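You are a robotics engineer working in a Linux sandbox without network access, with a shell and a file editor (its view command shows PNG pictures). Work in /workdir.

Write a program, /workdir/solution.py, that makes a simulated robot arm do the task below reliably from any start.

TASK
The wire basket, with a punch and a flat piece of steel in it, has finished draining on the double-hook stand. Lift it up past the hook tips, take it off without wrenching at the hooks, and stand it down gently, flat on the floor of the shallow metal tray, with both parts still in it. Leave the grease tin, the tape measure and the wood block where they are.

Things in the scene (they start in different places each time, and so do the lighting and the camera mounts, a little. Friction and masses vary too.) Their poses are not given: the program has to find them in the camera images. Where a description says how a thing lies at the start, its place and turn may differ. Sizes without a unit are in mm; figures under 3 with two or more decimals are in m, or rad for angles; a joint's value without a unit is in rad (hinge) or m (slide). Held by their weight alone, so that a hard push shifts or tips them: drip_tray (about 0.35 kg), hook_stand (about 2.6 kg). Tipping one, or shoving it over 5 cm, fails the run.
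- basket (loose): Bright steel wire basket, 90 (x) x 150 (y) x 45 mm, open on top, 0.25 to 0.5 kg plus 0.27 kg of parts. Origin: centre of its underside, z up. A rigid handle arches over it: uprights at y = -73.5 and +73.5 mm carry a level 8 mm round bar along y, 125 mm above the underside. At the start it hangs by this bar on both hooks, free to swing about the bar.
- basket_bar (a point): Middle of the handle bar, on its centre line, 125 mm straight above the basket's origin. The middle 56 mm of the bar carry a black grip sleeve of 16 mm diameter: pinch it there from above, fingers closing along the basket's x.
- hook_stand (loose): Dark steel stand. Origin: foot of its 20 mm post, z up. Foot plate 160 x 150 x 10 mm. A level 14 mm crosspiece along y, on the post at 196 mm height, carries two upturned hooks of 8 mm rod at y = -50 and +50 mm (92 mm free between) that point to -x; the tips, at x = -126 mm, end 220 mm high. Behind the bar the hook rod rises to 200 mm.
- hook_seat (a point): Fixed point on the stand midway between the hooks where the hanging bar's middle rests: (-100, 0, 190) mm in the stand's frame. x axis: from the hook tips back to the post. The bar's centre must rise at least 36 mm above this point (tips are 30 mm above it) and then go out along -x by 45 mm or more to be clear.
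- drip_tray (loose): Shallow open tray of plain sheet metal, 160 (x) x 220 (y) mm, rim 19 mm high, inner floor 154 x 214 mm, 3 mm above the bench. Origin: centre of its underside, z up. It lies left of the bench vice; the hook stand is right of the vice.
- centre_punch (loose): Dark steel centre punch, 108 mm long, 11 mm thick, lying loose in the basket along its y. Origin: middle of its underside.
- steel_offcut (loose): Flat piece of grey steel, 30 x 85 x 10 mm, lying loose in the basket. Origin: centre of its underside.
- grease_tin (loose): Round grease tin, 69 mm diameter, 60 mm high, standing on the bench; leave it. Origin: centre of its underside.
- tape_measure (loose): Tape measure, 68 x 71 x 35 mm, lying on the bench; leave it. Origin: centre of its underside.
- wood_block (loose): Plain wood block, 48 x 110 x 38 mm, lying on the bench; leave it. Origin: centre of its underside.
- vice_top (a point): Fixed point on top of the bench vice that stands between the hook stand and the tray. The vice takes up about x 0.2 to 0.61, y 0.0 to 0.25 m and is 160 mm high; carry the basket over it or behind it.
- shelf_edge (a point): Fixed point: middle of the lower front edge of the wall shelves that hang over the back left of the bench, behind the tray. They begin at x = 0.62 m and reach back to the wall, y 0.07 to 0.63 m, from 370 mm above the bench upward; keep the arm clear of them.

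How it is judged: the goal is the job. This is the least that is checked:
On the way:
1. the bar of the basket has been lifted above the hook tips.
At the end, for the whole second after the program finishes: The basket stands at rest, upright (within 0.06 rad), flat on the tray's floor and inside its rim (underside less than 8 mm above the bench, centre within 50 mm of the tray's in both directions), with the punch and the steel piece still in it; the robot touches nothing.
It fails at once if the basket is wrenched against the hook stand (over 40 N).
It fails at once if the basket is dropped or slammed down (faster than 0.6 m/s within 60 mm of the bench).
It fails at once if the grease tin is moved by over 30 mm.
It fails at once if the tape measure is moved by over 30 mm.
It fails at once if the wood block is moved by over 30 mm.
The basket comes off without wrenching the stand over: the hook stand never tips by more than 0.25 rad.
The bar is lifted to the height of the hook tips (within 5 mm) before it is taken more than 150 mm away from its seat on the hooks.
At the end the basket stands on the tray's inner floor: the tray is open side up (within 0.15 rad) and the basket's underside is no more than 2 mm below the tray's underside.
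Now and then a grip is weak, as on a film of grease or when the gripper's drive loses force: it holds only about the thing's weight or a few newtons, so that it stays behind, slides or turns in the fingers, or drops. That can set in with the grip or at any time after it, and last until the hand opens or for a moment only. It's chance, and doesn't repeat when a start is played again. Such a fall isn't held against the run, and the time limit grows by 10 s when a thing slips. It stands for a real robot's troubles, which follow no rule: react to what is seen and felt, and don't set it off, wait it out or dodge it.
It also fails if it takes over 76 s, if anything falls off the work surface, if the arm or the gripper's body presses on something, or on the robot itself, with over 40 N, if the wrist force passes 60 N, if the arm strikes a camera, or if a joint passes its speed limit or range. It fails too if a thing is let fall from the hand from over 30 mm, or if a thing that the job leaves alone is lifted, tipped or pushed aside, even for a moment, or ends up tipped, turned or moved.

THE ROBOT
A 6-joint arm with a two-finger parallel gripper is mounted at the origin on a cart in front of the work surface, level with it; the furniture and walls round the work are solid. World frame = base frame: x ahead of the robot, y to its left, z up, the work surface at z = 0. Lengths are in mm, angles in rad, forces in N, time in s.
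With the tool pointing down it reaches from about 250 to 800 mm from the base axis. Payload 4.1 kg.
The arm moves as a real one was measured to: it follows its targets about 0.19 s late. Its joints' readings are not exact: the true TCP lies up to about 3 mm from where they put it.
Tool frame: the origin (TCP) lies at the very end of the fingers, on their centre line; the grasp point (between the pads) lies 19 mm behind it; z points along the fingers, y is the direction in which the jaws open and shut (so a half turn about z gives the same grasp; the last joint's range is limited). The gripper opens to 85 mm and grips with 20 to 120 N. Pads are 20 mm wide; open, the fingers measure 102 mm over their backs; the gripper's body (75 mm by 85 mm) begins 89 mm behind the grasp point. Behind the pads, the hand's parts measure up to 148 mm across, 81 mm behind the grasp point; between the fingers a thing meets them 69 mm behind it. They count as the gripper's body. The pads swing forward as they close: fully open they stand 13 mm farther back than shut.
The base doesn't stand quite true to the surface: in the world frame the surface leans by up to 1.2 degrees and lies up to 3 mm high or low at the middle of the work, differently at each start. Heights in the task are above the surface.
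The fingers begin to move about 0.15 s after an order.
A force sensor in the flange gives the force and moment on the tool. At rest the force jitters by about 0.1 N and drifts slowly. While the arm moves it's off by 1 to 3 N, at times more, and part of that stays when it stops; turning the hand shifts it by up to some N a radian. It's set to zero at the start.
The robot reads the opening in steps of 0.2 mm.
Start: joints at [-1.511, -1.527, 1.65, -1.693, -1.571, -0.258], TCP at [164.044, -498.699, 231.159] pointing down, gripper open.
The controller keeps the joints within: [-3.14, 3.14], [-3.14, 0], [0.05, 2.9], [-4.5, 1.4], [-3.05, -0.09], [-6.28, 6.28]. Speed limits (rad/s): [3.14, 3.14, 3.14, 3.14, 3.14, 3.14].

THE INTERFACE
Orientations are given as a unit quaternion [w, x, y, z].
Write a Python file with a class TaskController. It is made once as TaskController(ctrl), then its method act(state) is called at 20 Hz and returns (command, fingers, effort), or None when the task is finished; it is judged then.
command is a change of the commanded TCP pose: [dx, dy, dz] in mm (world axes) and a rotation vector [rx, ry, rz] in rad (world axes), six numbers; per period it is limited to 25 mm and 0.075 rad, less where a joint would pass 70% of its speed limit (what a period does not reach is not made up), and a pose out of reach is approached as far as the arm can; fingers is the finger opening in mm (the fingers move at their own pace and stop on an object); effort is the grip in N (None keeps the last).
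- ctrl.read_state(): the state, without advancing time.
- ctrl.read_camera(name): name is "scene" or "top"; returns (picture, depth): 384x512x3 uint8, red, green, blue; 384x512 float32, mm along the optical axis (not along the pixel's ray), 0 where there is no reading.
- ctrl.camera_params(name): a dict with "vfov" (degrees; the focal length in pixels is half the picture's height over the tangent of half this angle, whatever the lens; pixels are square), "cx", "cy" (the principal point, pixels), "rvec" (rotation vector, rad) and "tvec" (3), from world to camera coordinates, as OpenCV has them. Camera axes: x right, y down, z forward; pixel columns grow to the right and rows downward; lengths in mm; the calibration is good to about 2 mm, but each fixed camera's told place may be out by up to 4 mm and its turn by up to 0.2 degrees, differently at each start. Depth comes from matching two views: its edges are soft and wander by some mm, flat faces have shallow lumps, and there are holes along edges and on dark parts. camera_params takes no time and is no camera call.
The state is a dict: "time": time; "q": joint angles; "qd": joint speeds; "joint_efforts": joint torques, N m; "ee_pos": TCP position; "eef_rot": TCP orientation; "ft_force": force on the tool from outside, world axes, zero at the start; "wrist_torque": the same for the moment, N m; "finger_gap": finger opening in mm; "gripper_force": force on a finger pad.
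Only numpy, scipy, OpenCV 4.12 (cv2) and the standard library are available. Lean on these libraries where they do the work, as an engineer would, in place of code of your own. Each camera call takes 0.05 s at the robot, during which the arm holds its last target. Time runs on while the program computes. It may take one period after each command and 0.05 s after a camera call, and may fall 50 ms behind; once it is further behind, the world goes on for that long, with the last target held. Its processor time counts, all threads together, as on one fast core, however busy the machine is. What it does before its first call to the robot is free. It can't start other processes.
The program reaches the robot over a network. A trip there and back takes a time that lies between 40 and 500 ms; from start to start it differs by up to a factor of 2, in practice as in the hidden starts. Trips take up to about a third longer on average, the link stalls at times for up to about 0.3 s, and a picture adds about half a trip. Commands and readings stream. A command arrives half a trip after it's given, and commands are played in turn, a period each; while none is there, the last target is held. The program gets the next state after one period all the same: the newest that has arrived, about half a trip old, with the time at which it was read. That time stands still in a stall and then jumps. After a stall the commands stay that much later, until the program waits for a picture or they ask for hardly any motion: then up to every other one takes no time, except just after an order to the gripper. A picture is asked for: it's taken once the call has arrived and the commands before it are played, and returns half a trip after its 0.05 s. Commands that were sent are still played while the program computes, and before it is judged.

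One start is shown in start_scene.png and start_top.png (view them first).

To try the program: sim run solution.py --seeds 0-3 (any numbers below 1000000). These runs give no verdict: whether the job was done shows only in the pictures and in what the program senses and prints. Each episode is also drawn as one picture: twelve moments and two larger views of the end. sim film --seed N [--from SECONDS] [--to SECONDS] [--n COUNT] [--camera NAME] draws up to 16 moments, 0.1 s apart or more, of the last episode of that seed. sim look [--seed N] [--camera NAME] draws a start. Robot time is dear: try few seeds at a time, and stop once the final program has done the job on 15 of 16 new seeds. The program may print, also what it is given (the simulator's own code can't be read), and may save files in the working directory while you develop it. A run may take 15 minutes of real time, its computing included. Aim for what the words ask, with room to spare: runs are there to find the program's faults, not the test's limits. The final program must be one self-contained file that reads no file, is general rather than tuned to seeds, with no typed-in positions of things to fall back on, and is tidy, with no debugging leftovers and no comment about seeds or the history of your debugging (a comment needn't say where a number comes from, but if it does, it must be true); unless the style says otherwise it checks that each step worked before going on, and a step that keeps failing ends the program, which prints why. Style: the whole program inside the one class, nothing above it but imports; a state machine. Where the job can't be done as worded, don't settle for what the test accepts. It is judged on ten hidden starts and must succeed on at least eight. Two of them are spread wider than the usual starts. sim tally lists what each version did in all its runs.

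View /workdir/start_scene.png

View /workdir/start_top.png

```bash
cd /workdir; ls -la; sim --help; sim run --help; sim look --help; sim film --help; python3 -c "import sys,numpy,scipy,cv2;print(sys.version,numpy.__version__,scipy.__version__)"; nproc; python3 -c "import matplotlib"
```

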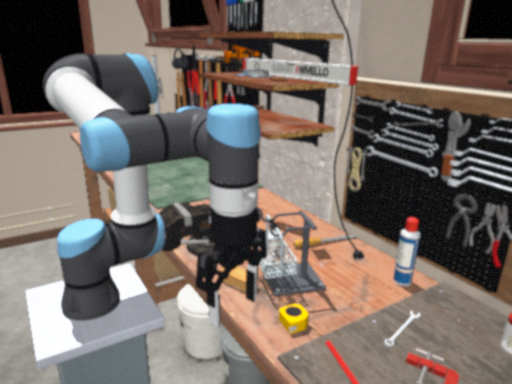

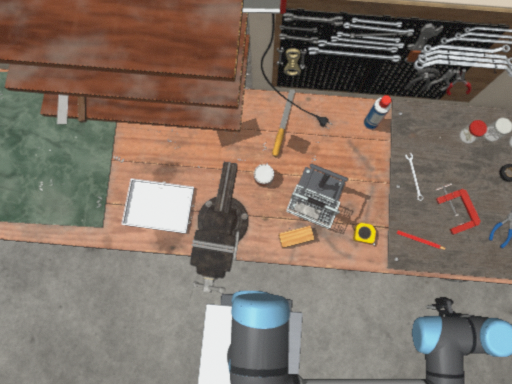

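```text
total 628
drwxr-xr-x  3 agent agent   4096 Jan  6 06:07 .
drwxr-xr-x 23 root  root    4096 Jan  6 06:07 ..
drwxr-xr-x  2 agent agent   4096 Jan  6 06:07 pics
-rw-r--r--  1 agent agent 323945 Jan  1  1970 start_scene.png
-rw-r--r--  1 agent agent 302674 Jan  1  1970 start_top.png
usage: sim [-h] {run,look,film,tally} ...

positional arguments:
  {run,look,film,tally}

options:
  -h, --help            show this help message and exit
usage: sim run [-h] [--seeds SEEDS] [--film] program

positional arguments:
  program

options:
  -h, --help     show this help message and exit
  --seeds SEEDS
  --film
usage: sim look [-h] [--seed SEED] [--camera CAMERA]

options:
  -h, --help       show this help message and exit
  --seed SEED
  --camera CAMERA
usage: sim film [-h] [--seed SEED] [--from START] [--to STOP] [--n N]
                [--camera CAMERA]

options:
  -h, --help       show this help message and exit
  --seed SEED
  --from START
  --to STOP
  --n N
  --camera CAMERA
3.13.15 (main, Aug  5 2026, 12:25:43) [GCC 15.3.0] 2.3.5 1.16.1
4
Traceback (most recent call last):
  File "<string>", line 1, in <module>
    import matplotlib
ModuleNotFoundError: No module named 'matplotlib'
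```

```bash
cd /workdir; mkdir -p data; cat > cap.py <<'E'
import numpy as np, pickle, os, time
class TaskController:
    def __init__(s, ctrl):
        s.c=ctrl
        d={'state':ctrl.read_state()}
        for n in ('top','scene'):
            d[n+'_p']=ctrl.camera_params(n)
            d[n]=[]
            for i in range(4):
                d[n].append(ctrl.read_camera(n)); print(ctrl.read_state()['time'])
        print(d['state'],d['top_p'],d['scene_p'])
        k=len(os.listdir('/workdir/data'))
        pickle.dump(d,open(f'/workdir/data/c{k}.pkl','wb'))
    def act(s,st): return None
E
sim run cap.py --seeds 0-3; ls data pics; sim tally
```

```text
seed 0: ran (3.01 s)
  peaks (forces smoothed over 0.04 s; joint_speed as a share of its limit): {'wrist_N': 0.02, 'joint_speed': 0.0}
  printed:
    0.15
    0.3667
    0.5833
    0.8167
    1.025
    1.2417
    1.4583
    1.6583
    {'time': 0.0, 'q': array([-1.511112, -1.527108,  1.649628, -1.693188, -1.5708  , -0.258144]), 'qd': array([ 1.28390239e-03, -6.97256112e-04, -2.17460199e-03, -1.40781127e-03,
           -1.29377888e-03, -4.33192834e-05]), 'joint_efforts': array([-1.74938710e-01, -2.46908046e+01, -2.30032332e+01, -2.53467571e+00,
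            4.93537017e-03,  1.55089771e-03]), 'ee_pos': array([ 164.03706948, -498.68685482,  231.14787072]), 'eef_rot': array([-4.84782658e-05,  8.10093941e-01, -5.86300096e-01, -4.20734170e-05]), 'ft_force': array([0., 0., 0.]), 'wrist_torque': array([-5.68676338e-05, -8.00145776e-04,  4.84016501e-04]), 'gripper_force': 0.0, 'finger_gap': 85.31000000000002} {'vfov': 46.563565345826184, 'cx': 260.1351961121022, 'cy': 191.23256082190383, 'rvec': array([ 2.10311344, -2.11148498,  0.21032913]), 'tvec': array([  18.16254093,  552.44065982, 1439.04304049])} {'vfov': 50.867110951907264, 'cx': 253.00910506628946, 'cy': 196.93581826527642, 'rvec': array([ 1.83712621, -0.55125707,  0.34337285]), 'tvec': array([-418.25977257,  306.99366101, 1109.78580433])}
seed 1: ran (3.42 s)
  peaks (forces smoothed over 0.04 s; joint_speed as a share of its limit): {'wrist_N': 0.03, 'joint_speed': 0.0}
  printed:
    0.1833
    0.4583
    0.7417
    1.0083
    1.2583
    1.5333
    1.775
    2.0583
    {'time': 0.0, 'q': array([-1.5111  , -1.527084,  1.649604, -1.693212, -1.570788, -0.258084]), 'qd': array([-0.00087333,  0.00033559, -0.00265026,  0.00065761,  0.00223792,
            0.00202611]), 'joint_efforts': array([ 4.33676007e-01, -2.51517992e+01, -2.29515606e+01, -2.51467675e+00,
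            3.77673174e-02,  3.60514599e-03]), 'ee_pos': array([ 164.04779917, -498.70222927,  231.14982426]), 'eef_rot': array([-4.29945039e-05,  8.10079870e-01, -5.86319539e-01, -2.98299605e-05]), 'ft_force': array([0., 0., 0.]), 'wrist_torque': array([0.00927414, 0.00618241, 0.0034946 ]), 'gripper_force': 0.0, 'finger_gap': 85.31000000000002} {'vfov': 46.563565345826184, 'cx': 260.1351961121022, 'cy': 191.23256082190383, 'rvec': array([ 2.1173379 , -2.15684559,  0.18786119]), 'tvec': array([   5.6711349 ,  519.76348593, 1454.19111584])} {'vfov': 50.867110951907264, 'cx': 253.00910506628946, 'cy': 196.93581826527642, 'rvec': array([ 1.86324915, -0.54639857,  0.35793748]), 'tvec': array([-440.19372137,  310.6303576 , 1087.92935127])}
seed 2: ran (3.07 s)
  peaks (forces smoothed over 0.04 s; joint_speed as a share of its limit): {'wrist_N': 0.02, 'joint_speed': 0.0}
  printed:
    0.2417
    0.4333
    0.6583
    0.8833
    1.0917
    1.3
    1.5083
    1.7083
    {'time': 0.0, 'q': array([-1.511064, -1.527084,  1.649616, -1.6932  , -1.570812, -0.258072]), 'qd': array([-0.00097978, -0.00134911,  0.00118866,  0.00126548,  0.00037474,
           -0.00144006]), 'joint_efforts': array([-3.17620172e-01, -2.45964712e+01, -2.30124170e+01, -2.53863619e+00,
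           -1.53098019e-03, -2.71100669e-03]), 'ee_pos': array([ 164.05788455, -498.68879967,  231.14275642]), 'eef_rot': array([-4.46739987e-05,  8.10086905e-01, -5.86309817e-01, -4.67181736e-05]), 'ft_force': array([0., 0., 0.]), 'wrist_torque': array([-0.00014237,  0.00134733,  0.00101601]), 'gripper_force': 0.0, 'finger_gap': 85.31000000000002} {'vfov': 46.563565345826184, 'cx': 260.1351961121022, 'cy': 191.23256082190383, 'rvec': array([ 2.07666159, -2.13206604,  0.19796275]), 'tvec': array([  17.95551344,  534.26269195, 1463.10614656])} {'vfov': 50.867110951907264, 'cx': 253.00910506628946, 'cy': 196.93581826527642, 'rvec': array([ 1.85260013, -0.52512112,  0.37348598]), 'tvec': array([-433.5985273 ,  286.24524941, 1114.82578453])}
seed 3: ran (2.7 s)
  peaks (forces smoothed over 0.04 s; joint_speed as a share of its limit): {'wrist_N': 0.02, 'joint_speed': 0.0}
  printed:
    0.1333
    0.3167
    0.475
    0.65
    0.8333
    1.0083
    1.1833
    1.3583
    {'time': 0.0, 'q': array([-1.511088, -1.527096,  1.649592, -1.6932  , -1.570764, -0.258096]), 'qd': array([-0.0009879 ,  0.00135569,  0.00055306,  0.00058582,  0.00021054,
           -0.00139679]), 'joint_efforts': array([-5.70787057e-01, -2.49706928e+01, -2.29725057e+01, -2.51861180e+00,
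           -2.63899821e-02, -5.60229947e-04]), 'ee_pos': array([ 164.06116051, -498.69957622,  231.16058437]), 'eef_rot': array([-4.59558271e-05,  8.10086905e-01, -5.86309818e-01, -1.67444508e-05]), 'ft_force': array([0., 0., 0.]), 'wrist_torque': array([-0.00730102,  0.00114354,  0.00556575]), 'gripper_force': 0.0, 'finger_gap': 85.31000000000002} {'vfov': 46.563565345826184, 'cx': 260.1351961121022, 'cy': 191.23256082190383, 'rvec': array([ 2.09098535, -2.11934449,  0.21158084]), 'tvec': array([  13.25223783,  529.98138144, 1451.72793555])} {'vfov': 50.867110951907264, 'cx': 253.00910506628946, 'cy': 196.93581826527642, 'rvec': array([ 1.85816484, -0.48012313,  0.39745032]), 'tvec': array([-428.68823552,  282.67287989, 1102.76414281])}
4 run
data:
c0.pkl
c1.pkl
c2.pkl
c3.pkl

pics:
version 1, cap.py: 4 runs, on seeds 0-3; peak wrist force 0 N, highest fall 0 mm, largest shift of a thing to be left alone 0 mm
The program as it stands hasn't run.
```

```bash
cd /workdir; cat > lib.py <<'E'
import numpy as np,cv2,pickle
def load(k): return pickle.load(open(f'/workdir/data/{k}.pkl','rb'))
def cam(p):
    f=192/np.tan(np.radians(p['vfov'])/2); R=cv2.Rodrigues(np.array(p['rvec'],float))[0]; t=np.array(p['tvec'])
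    return f,R,t
def cloud(dep,p):
    f,R,t=cam(p); v,u=np.mgrid[:384,:512]
    P=np.stack([(u-p['cx'])/f*dep,(v-p['cy'])/f*dep,dep],-1)
    return (P-t)@R
def proj(P,p):
    f,R,t=cam(p); c=np.asarray(P)@R.T+t
    return np.stack([c[...,0]/c[...,2]*f+p['cx'],c[...,1]/c[...,2]*f+p['cy']],-1)
def cm(z,lo,hi,valid):
    im=cv2.applyColorMap(np.clip((z-lo)/(hi-lo)*255,0,255).astype(np.uint8),cv2.COLORMAP_TURBO); im[~valid]=0; return im
E
cat > v.py <<'E'
from lib import *
rows=[]
for k in range(4):
    d=load(f'c{k}'); im,dep=d['top'][0]; p=d['top_p']; P=cloud(dep,p)
    f,R,t=cam(p); print(-R.T@t, -cam(d['scene_p'])[1].T@cam(d['scene_p'])[2])
    s=(slice(130,280),slice(90,410))
    rows.append(np.hstack([cv2.resize(x[s],None,fx=3,fy=3,interpolation=cv2.INTER_NEAREST) for x in (im[...,::-1],cm(P[...,2],-20,230,dep>0))]))
cv2.imwrite('a.png',np.vstack(rows))
rows=[]
for k in range(4):
    d=load(f'c{k}'); im,dep=d['scene'][0]; p=d['scene_p']; P=cloud(dep,p)
    s=(slice(180,340),slice(200,380))
    rows.append(np.vstack([cv2.resize(x[s],None,fx=3,fy=3,interpolation=cv2.INTER_NEAREST) for x in (im[...,::-1],cm(P[...,2],-20,230,dep>0))]))
cv2.imwrite('b.png',np.hstack(rows))
E
python3 v.py
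```

View /workdir/a.png

View /workdir/b.png

```text
[ 213.9861583    -8.04918865 1530.59302884] [ -135.99905759 -1025.72227685   639.65958295]
[ 242.73308428    2.40712898 1522.31412278] [ -127.76204325 -1038.45150857   637.26462431]
[ 269.60456354    9.56997466 1520.55247834] [ -101.81048856 -1012.77621617   661.64262644]
[ 223.54560492  -20.0638002  1541.44848341] [ -134.28943136 -1042.19338614   639.20251098]
```

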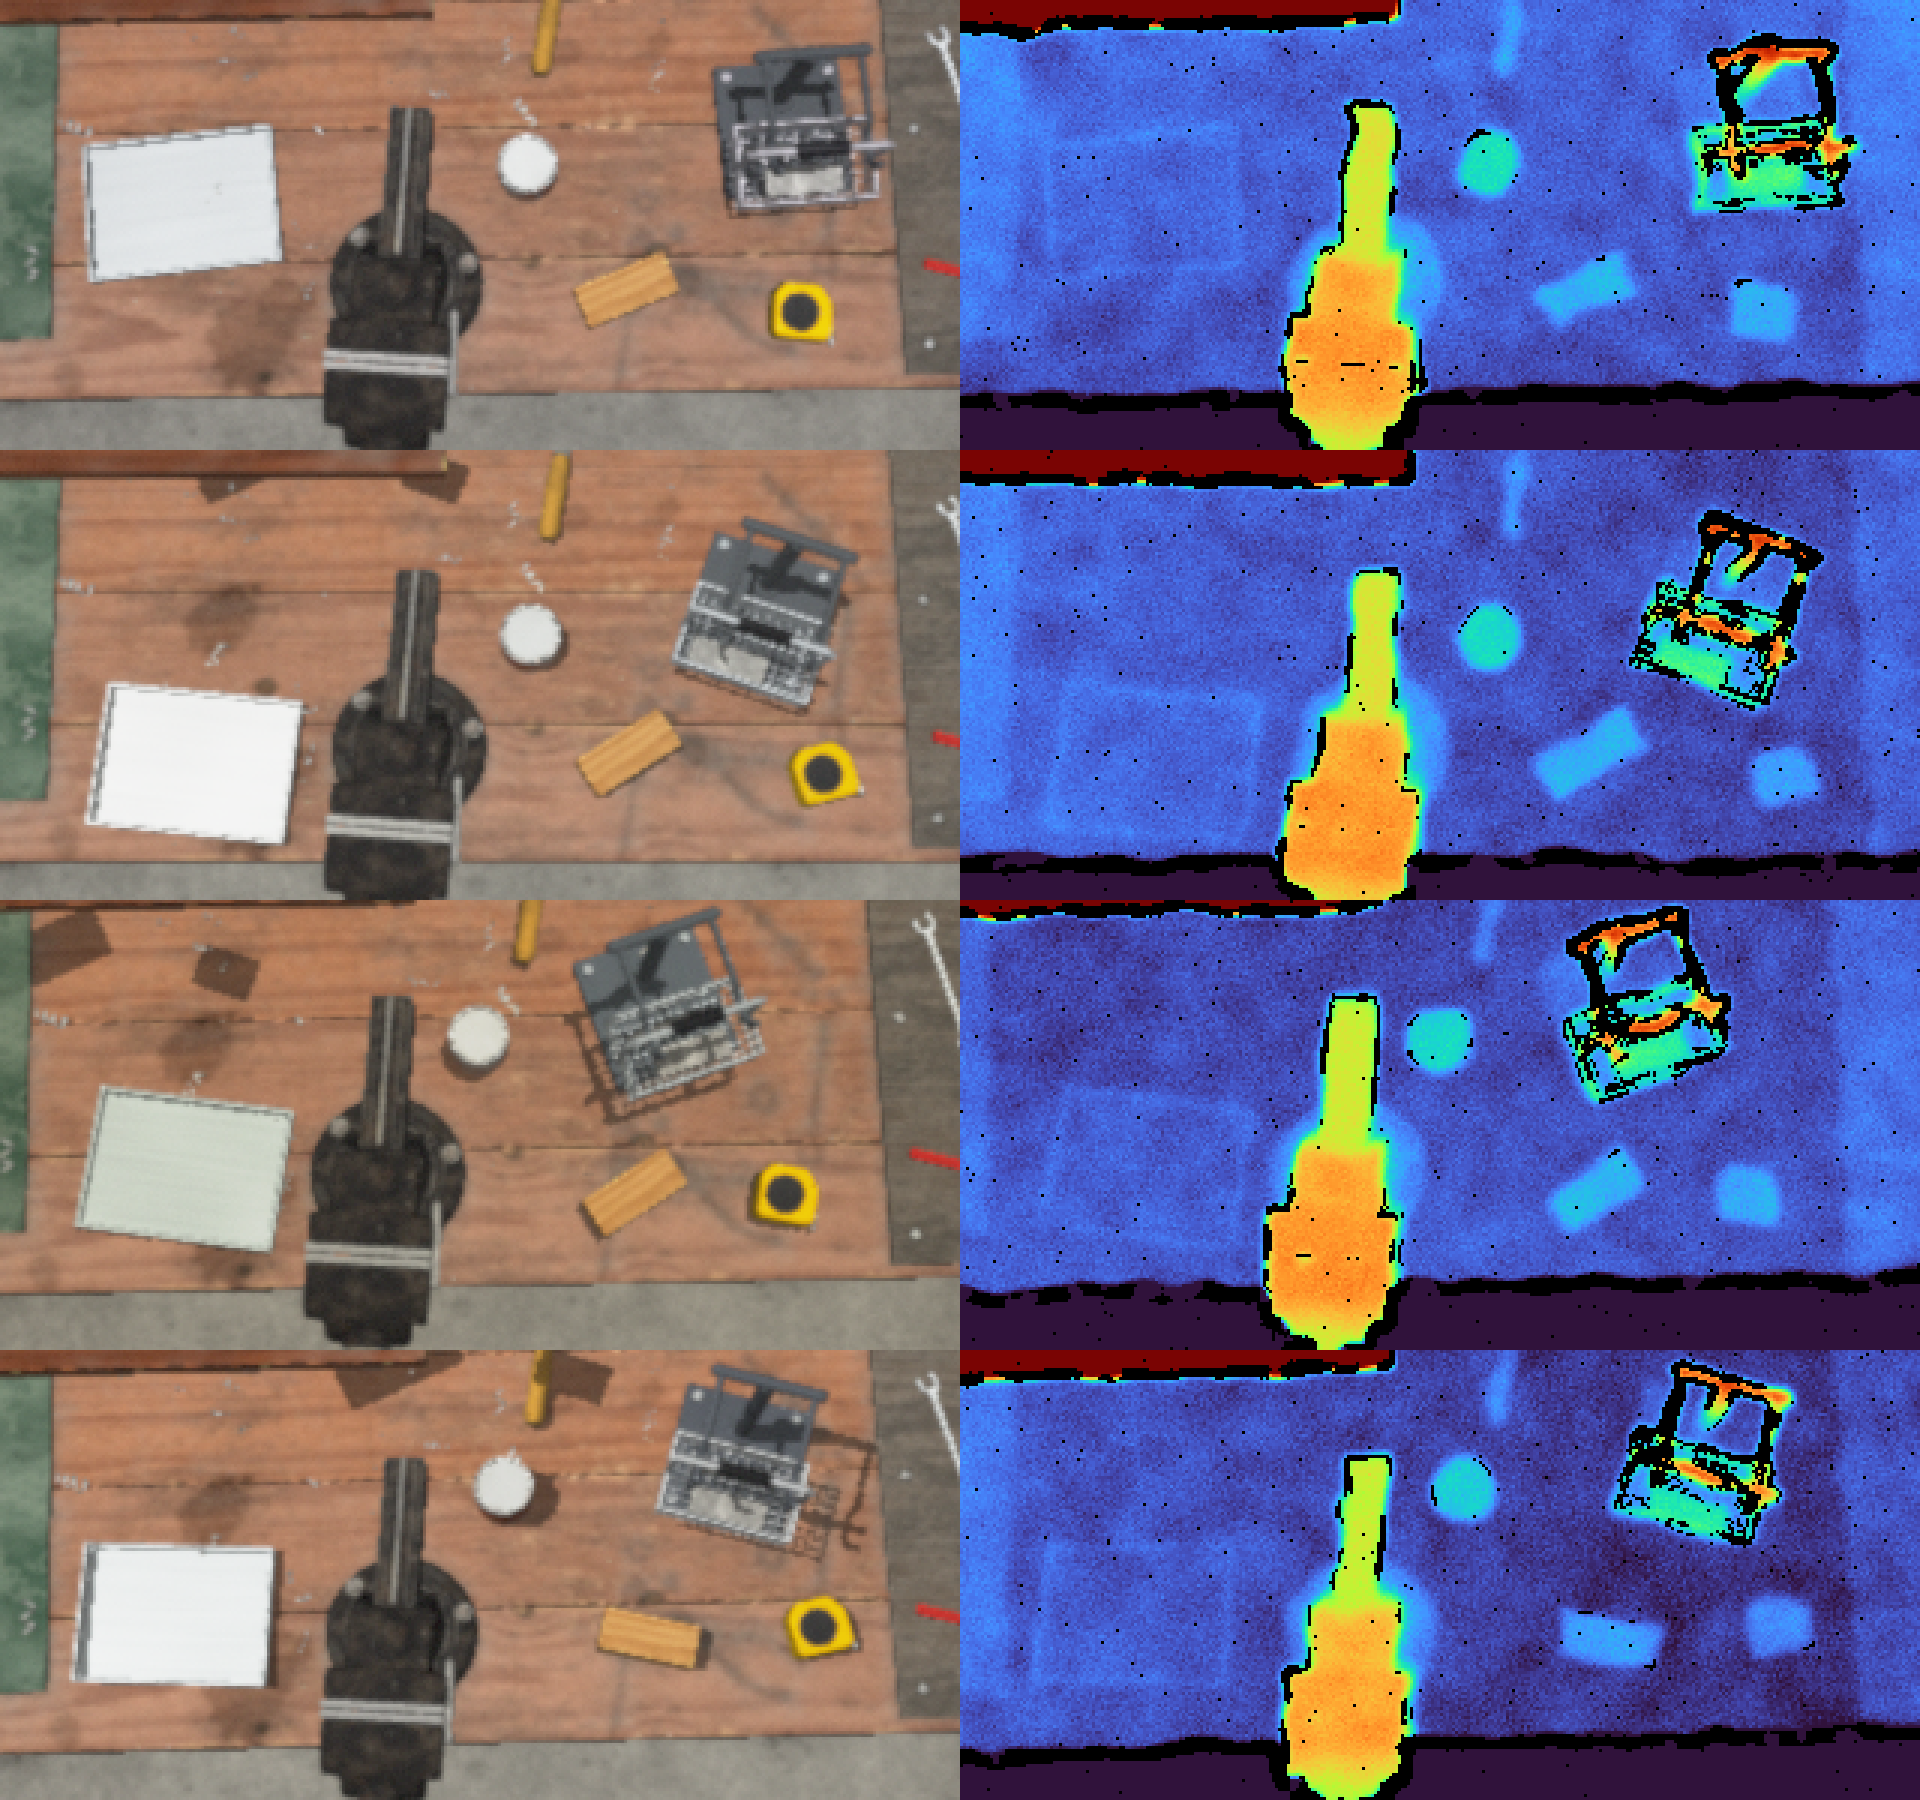

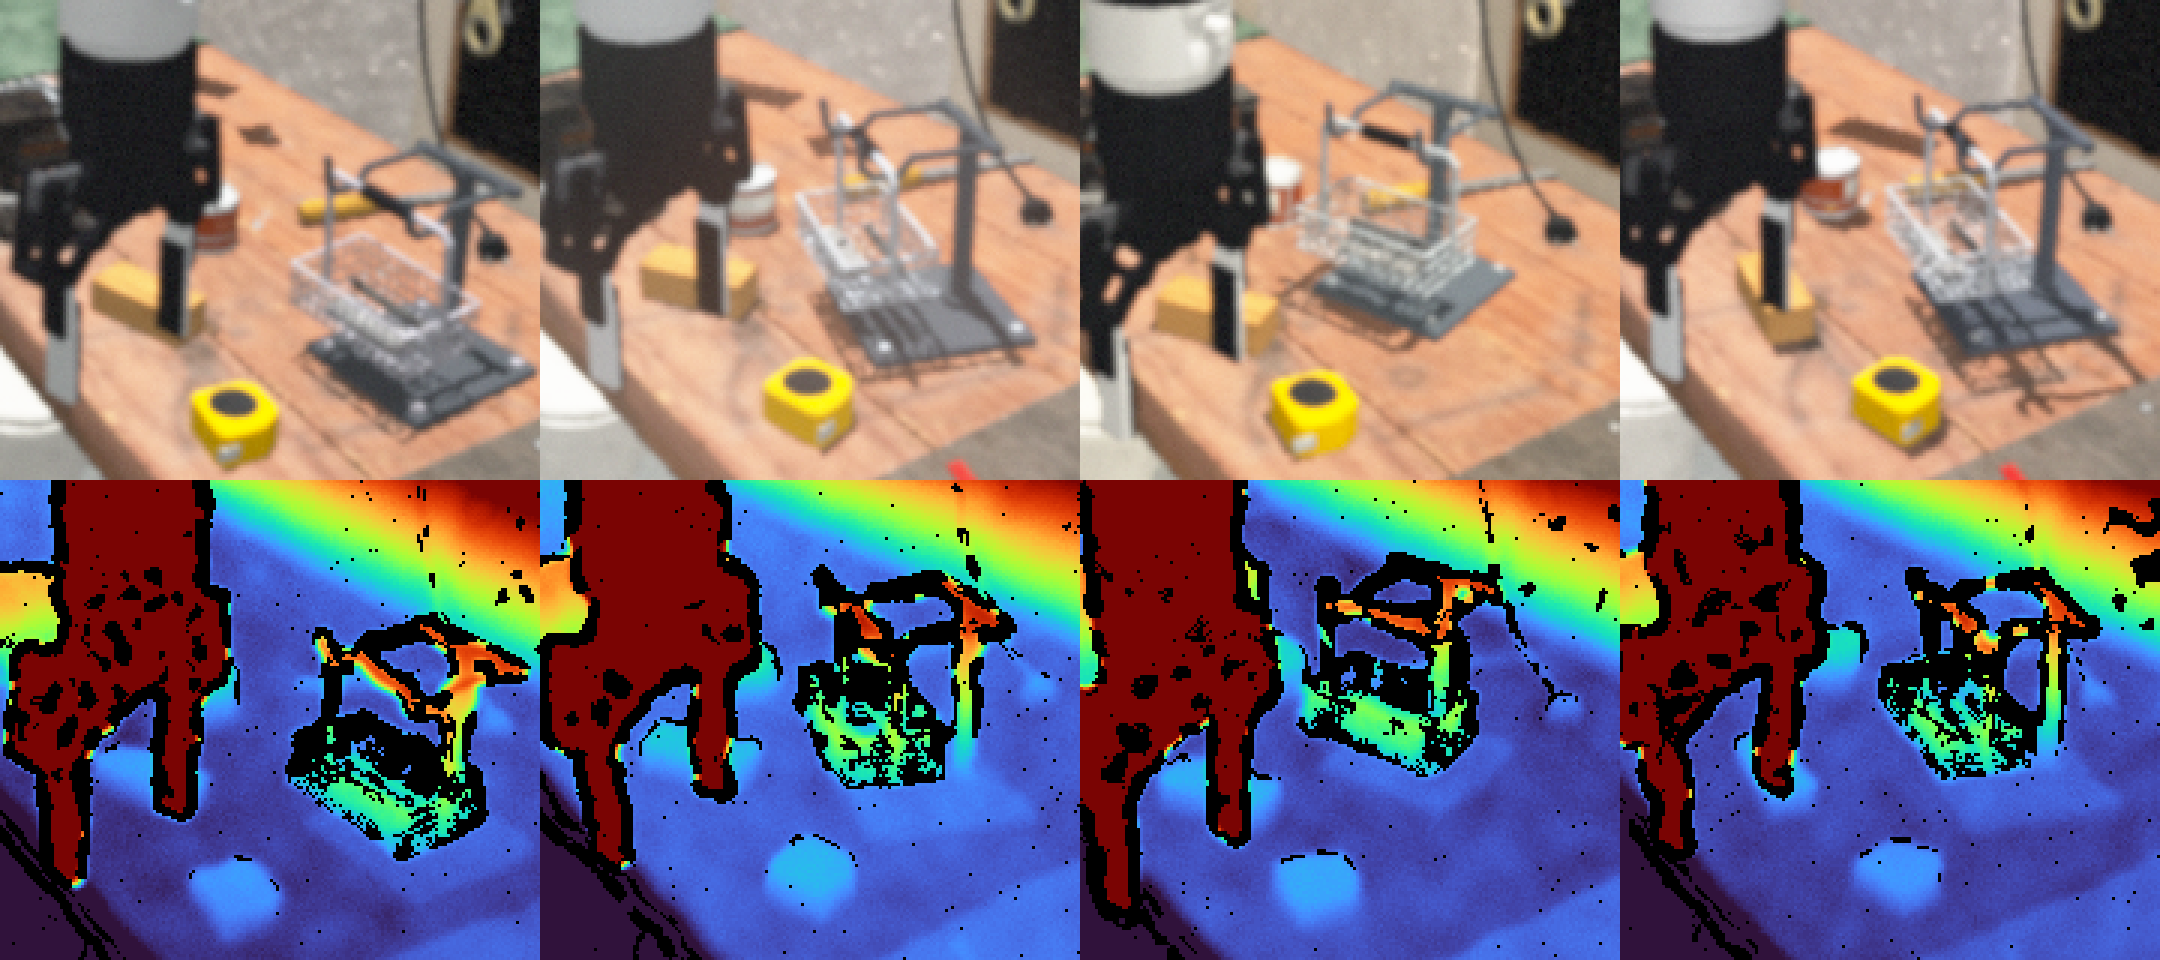

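```bash
cd /workdir; cat > v.py <<'E'
from lib import *
cols=[]
for k,(u,v) in enumerate([(355,175),(345,185),(312,165),(338,165)]):
    d=load(f'c{k}'); im=np.mean([x[0] for x in d['top']],0).astype(np.uint8); D=np.array([x[1] for x in d['top']]); 
    p=d['top_p']
    s=(slice(v-40,v+40),slice(u-40,u+40))
    cols.append(np.vstack([cv2.resize(im[s][...,::-1],None,fx=6,fy=6,interpolation=cv2.INTER_CUBIC)]+[cv2.resize(cm(cloud(x,p)[...,2],-20,230,x>0)[s],None,fx=6,fy=6,interpolation=cv2.INTER_NEAREST) for x in D[:2]]))
cv2.imwrite('a.png',np.hstack(cols))
E
python3 v.py
```

View /workdir/a.png

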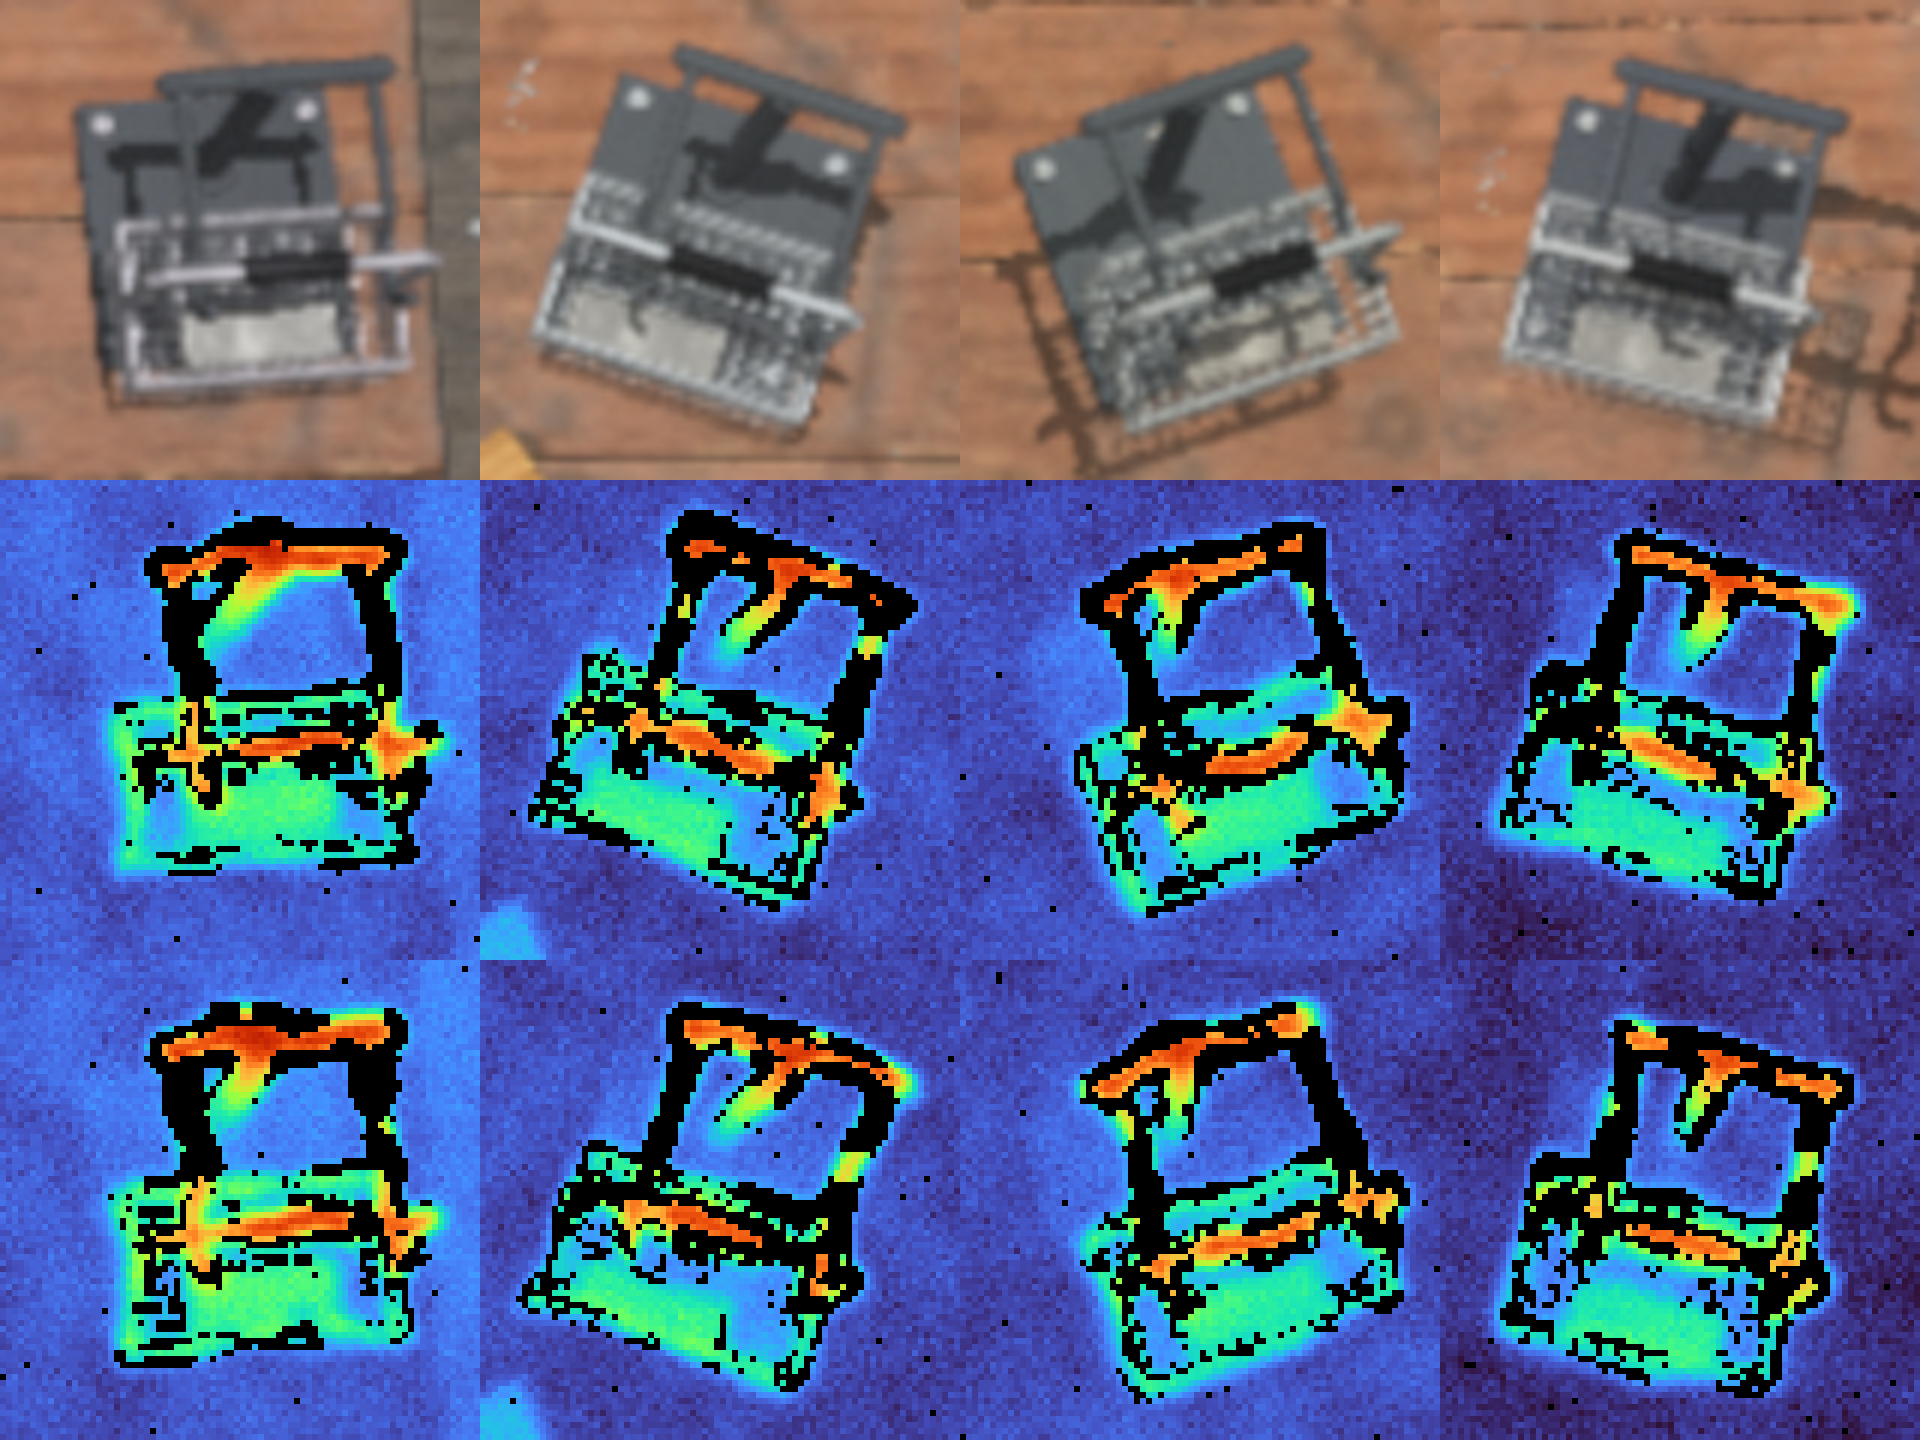

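```bash
cd /workdir; cat > v.py <<'E'
from lib import *
import warnings; warnings.simplefilter('ignore')
ims=[]
for k in range(4):
    d=load(f'c{k}'); row=[]
    for n in('top','scene'):
        D=np.array([x[1] for x in d[n]]); D[D==0]=np.nan; dep=np.nanmedian(D,0); p=d[n+'_p']; P=cloud(dep,p)
        m=(P[...,0]>250)&(P[...,0]<720)&(P[...,1]>-480)&(P[...,1]<560)&(abs(P[...,2])<25)
        Q=P[m]; A=np.c_[Q[:,0]-450,Q[:,1],np.ones(len(Q))]; w=np.ones(len(Q),bool)
        for t in (10,6,4,4):
            c=np.linalg.lstsq(A[w],Q[w,2],rcond=None)[0]; w=abs(A@c-Q[:,2])<t
        print(k,n,np.degrees(c[:2]).round(2),c[2].round(1),w.mean().round(2),(A@c-Q[:,2])[w].std().round(2), 'stand',(c@[0,-280,1]).round(1),'tray',(c@[-80,400,1]).round(1))
        H=P[...,2]-((P[...,0]-450)*c[0]+P[...,1]*c[1]+c[2])
        row.append(cm(np.nan_to_num(H),-12,12,np.isfinite(H)))
        if n=='top':
            m=(H>150)&(H<240)&(P[...,0]>280)&(P[...,0]<700)&(P[...,1]<-60)&(P[...,1]>-450); print(np.percentile(H[m],[10,50,75,90,99]))
    ims.append(np.vstack(row))
cv2.imwrite('a.png',np.hstack(ims))
E
python3 v.py; for s in 10 11 12 13 14 15 16 17 18 19 20 21; do sim look --seed $s --camera top; done; ls pics
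```

View /workdir/a.png

```text
0 top [1.16 0.19] 5.5 0.64 2.11 stand 4.6 tray 5.3
[153.58636072 168.22436117 177.39680054 184.31682083 195.06204829]
0 scene [ 2.34 -0.54] -7.2 0.52 2.09 stand -4.5 tray -14.2
1 top [-0.11  0.7 ] 3.3 0.66 2.08 stand -0.1 tray 8.3
[153.51598019 170.41726924 178.45779565 182.78369683 194.40524097]
1 scene [0.4  0.71] 10.7 0.56 1.96 stand 7.2 tray 15.1
2 top [-1.28  0.08] 3.4 0.66 2.1 stand 3.0 tray 5.8
[153.4299663  169.12676003 175.93346082 181.55016762 190.52006223]
2 scene [-0.7   0.06] 0.7 0.6 1.83 stand 0.4 tray 2.1
3 top [0.18 0.91] -3.7 0.65 2.09 stand -8.2 tray 2.3
[154.58269304 170.0222927  178.34157406 183.89853532 194.98074897]
3 scene [1.67 0.3 ] 0.2 0.55 2.09 stand -1.3 tray -0.0
picture: /workdir/pics/look_1.png
picture: /workdir/pics/look_2.png
picture: /workdir/pics/look_3.png
picture: /workdir/pics/look_4.png
picture: /workdir/pics/look_5.png
picture: /workdir/pics/look_6.png
picture: /workdir/pics/look_7.png
picture: /workdir/pics/look_8.png
picture: /workdir/pics/look_9.png
picture: /workdir/pics/look_10.png
picture: /workdir/pics/look_11.png
picture: /workdir/pics/look_12.png
look_1.png
look_10.png
look_11.png
look_12.png
look_2.png
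look_3.png
look_4.png
look_5.png
look_6.png
look_7.png
look_8.png
look_9.png
```

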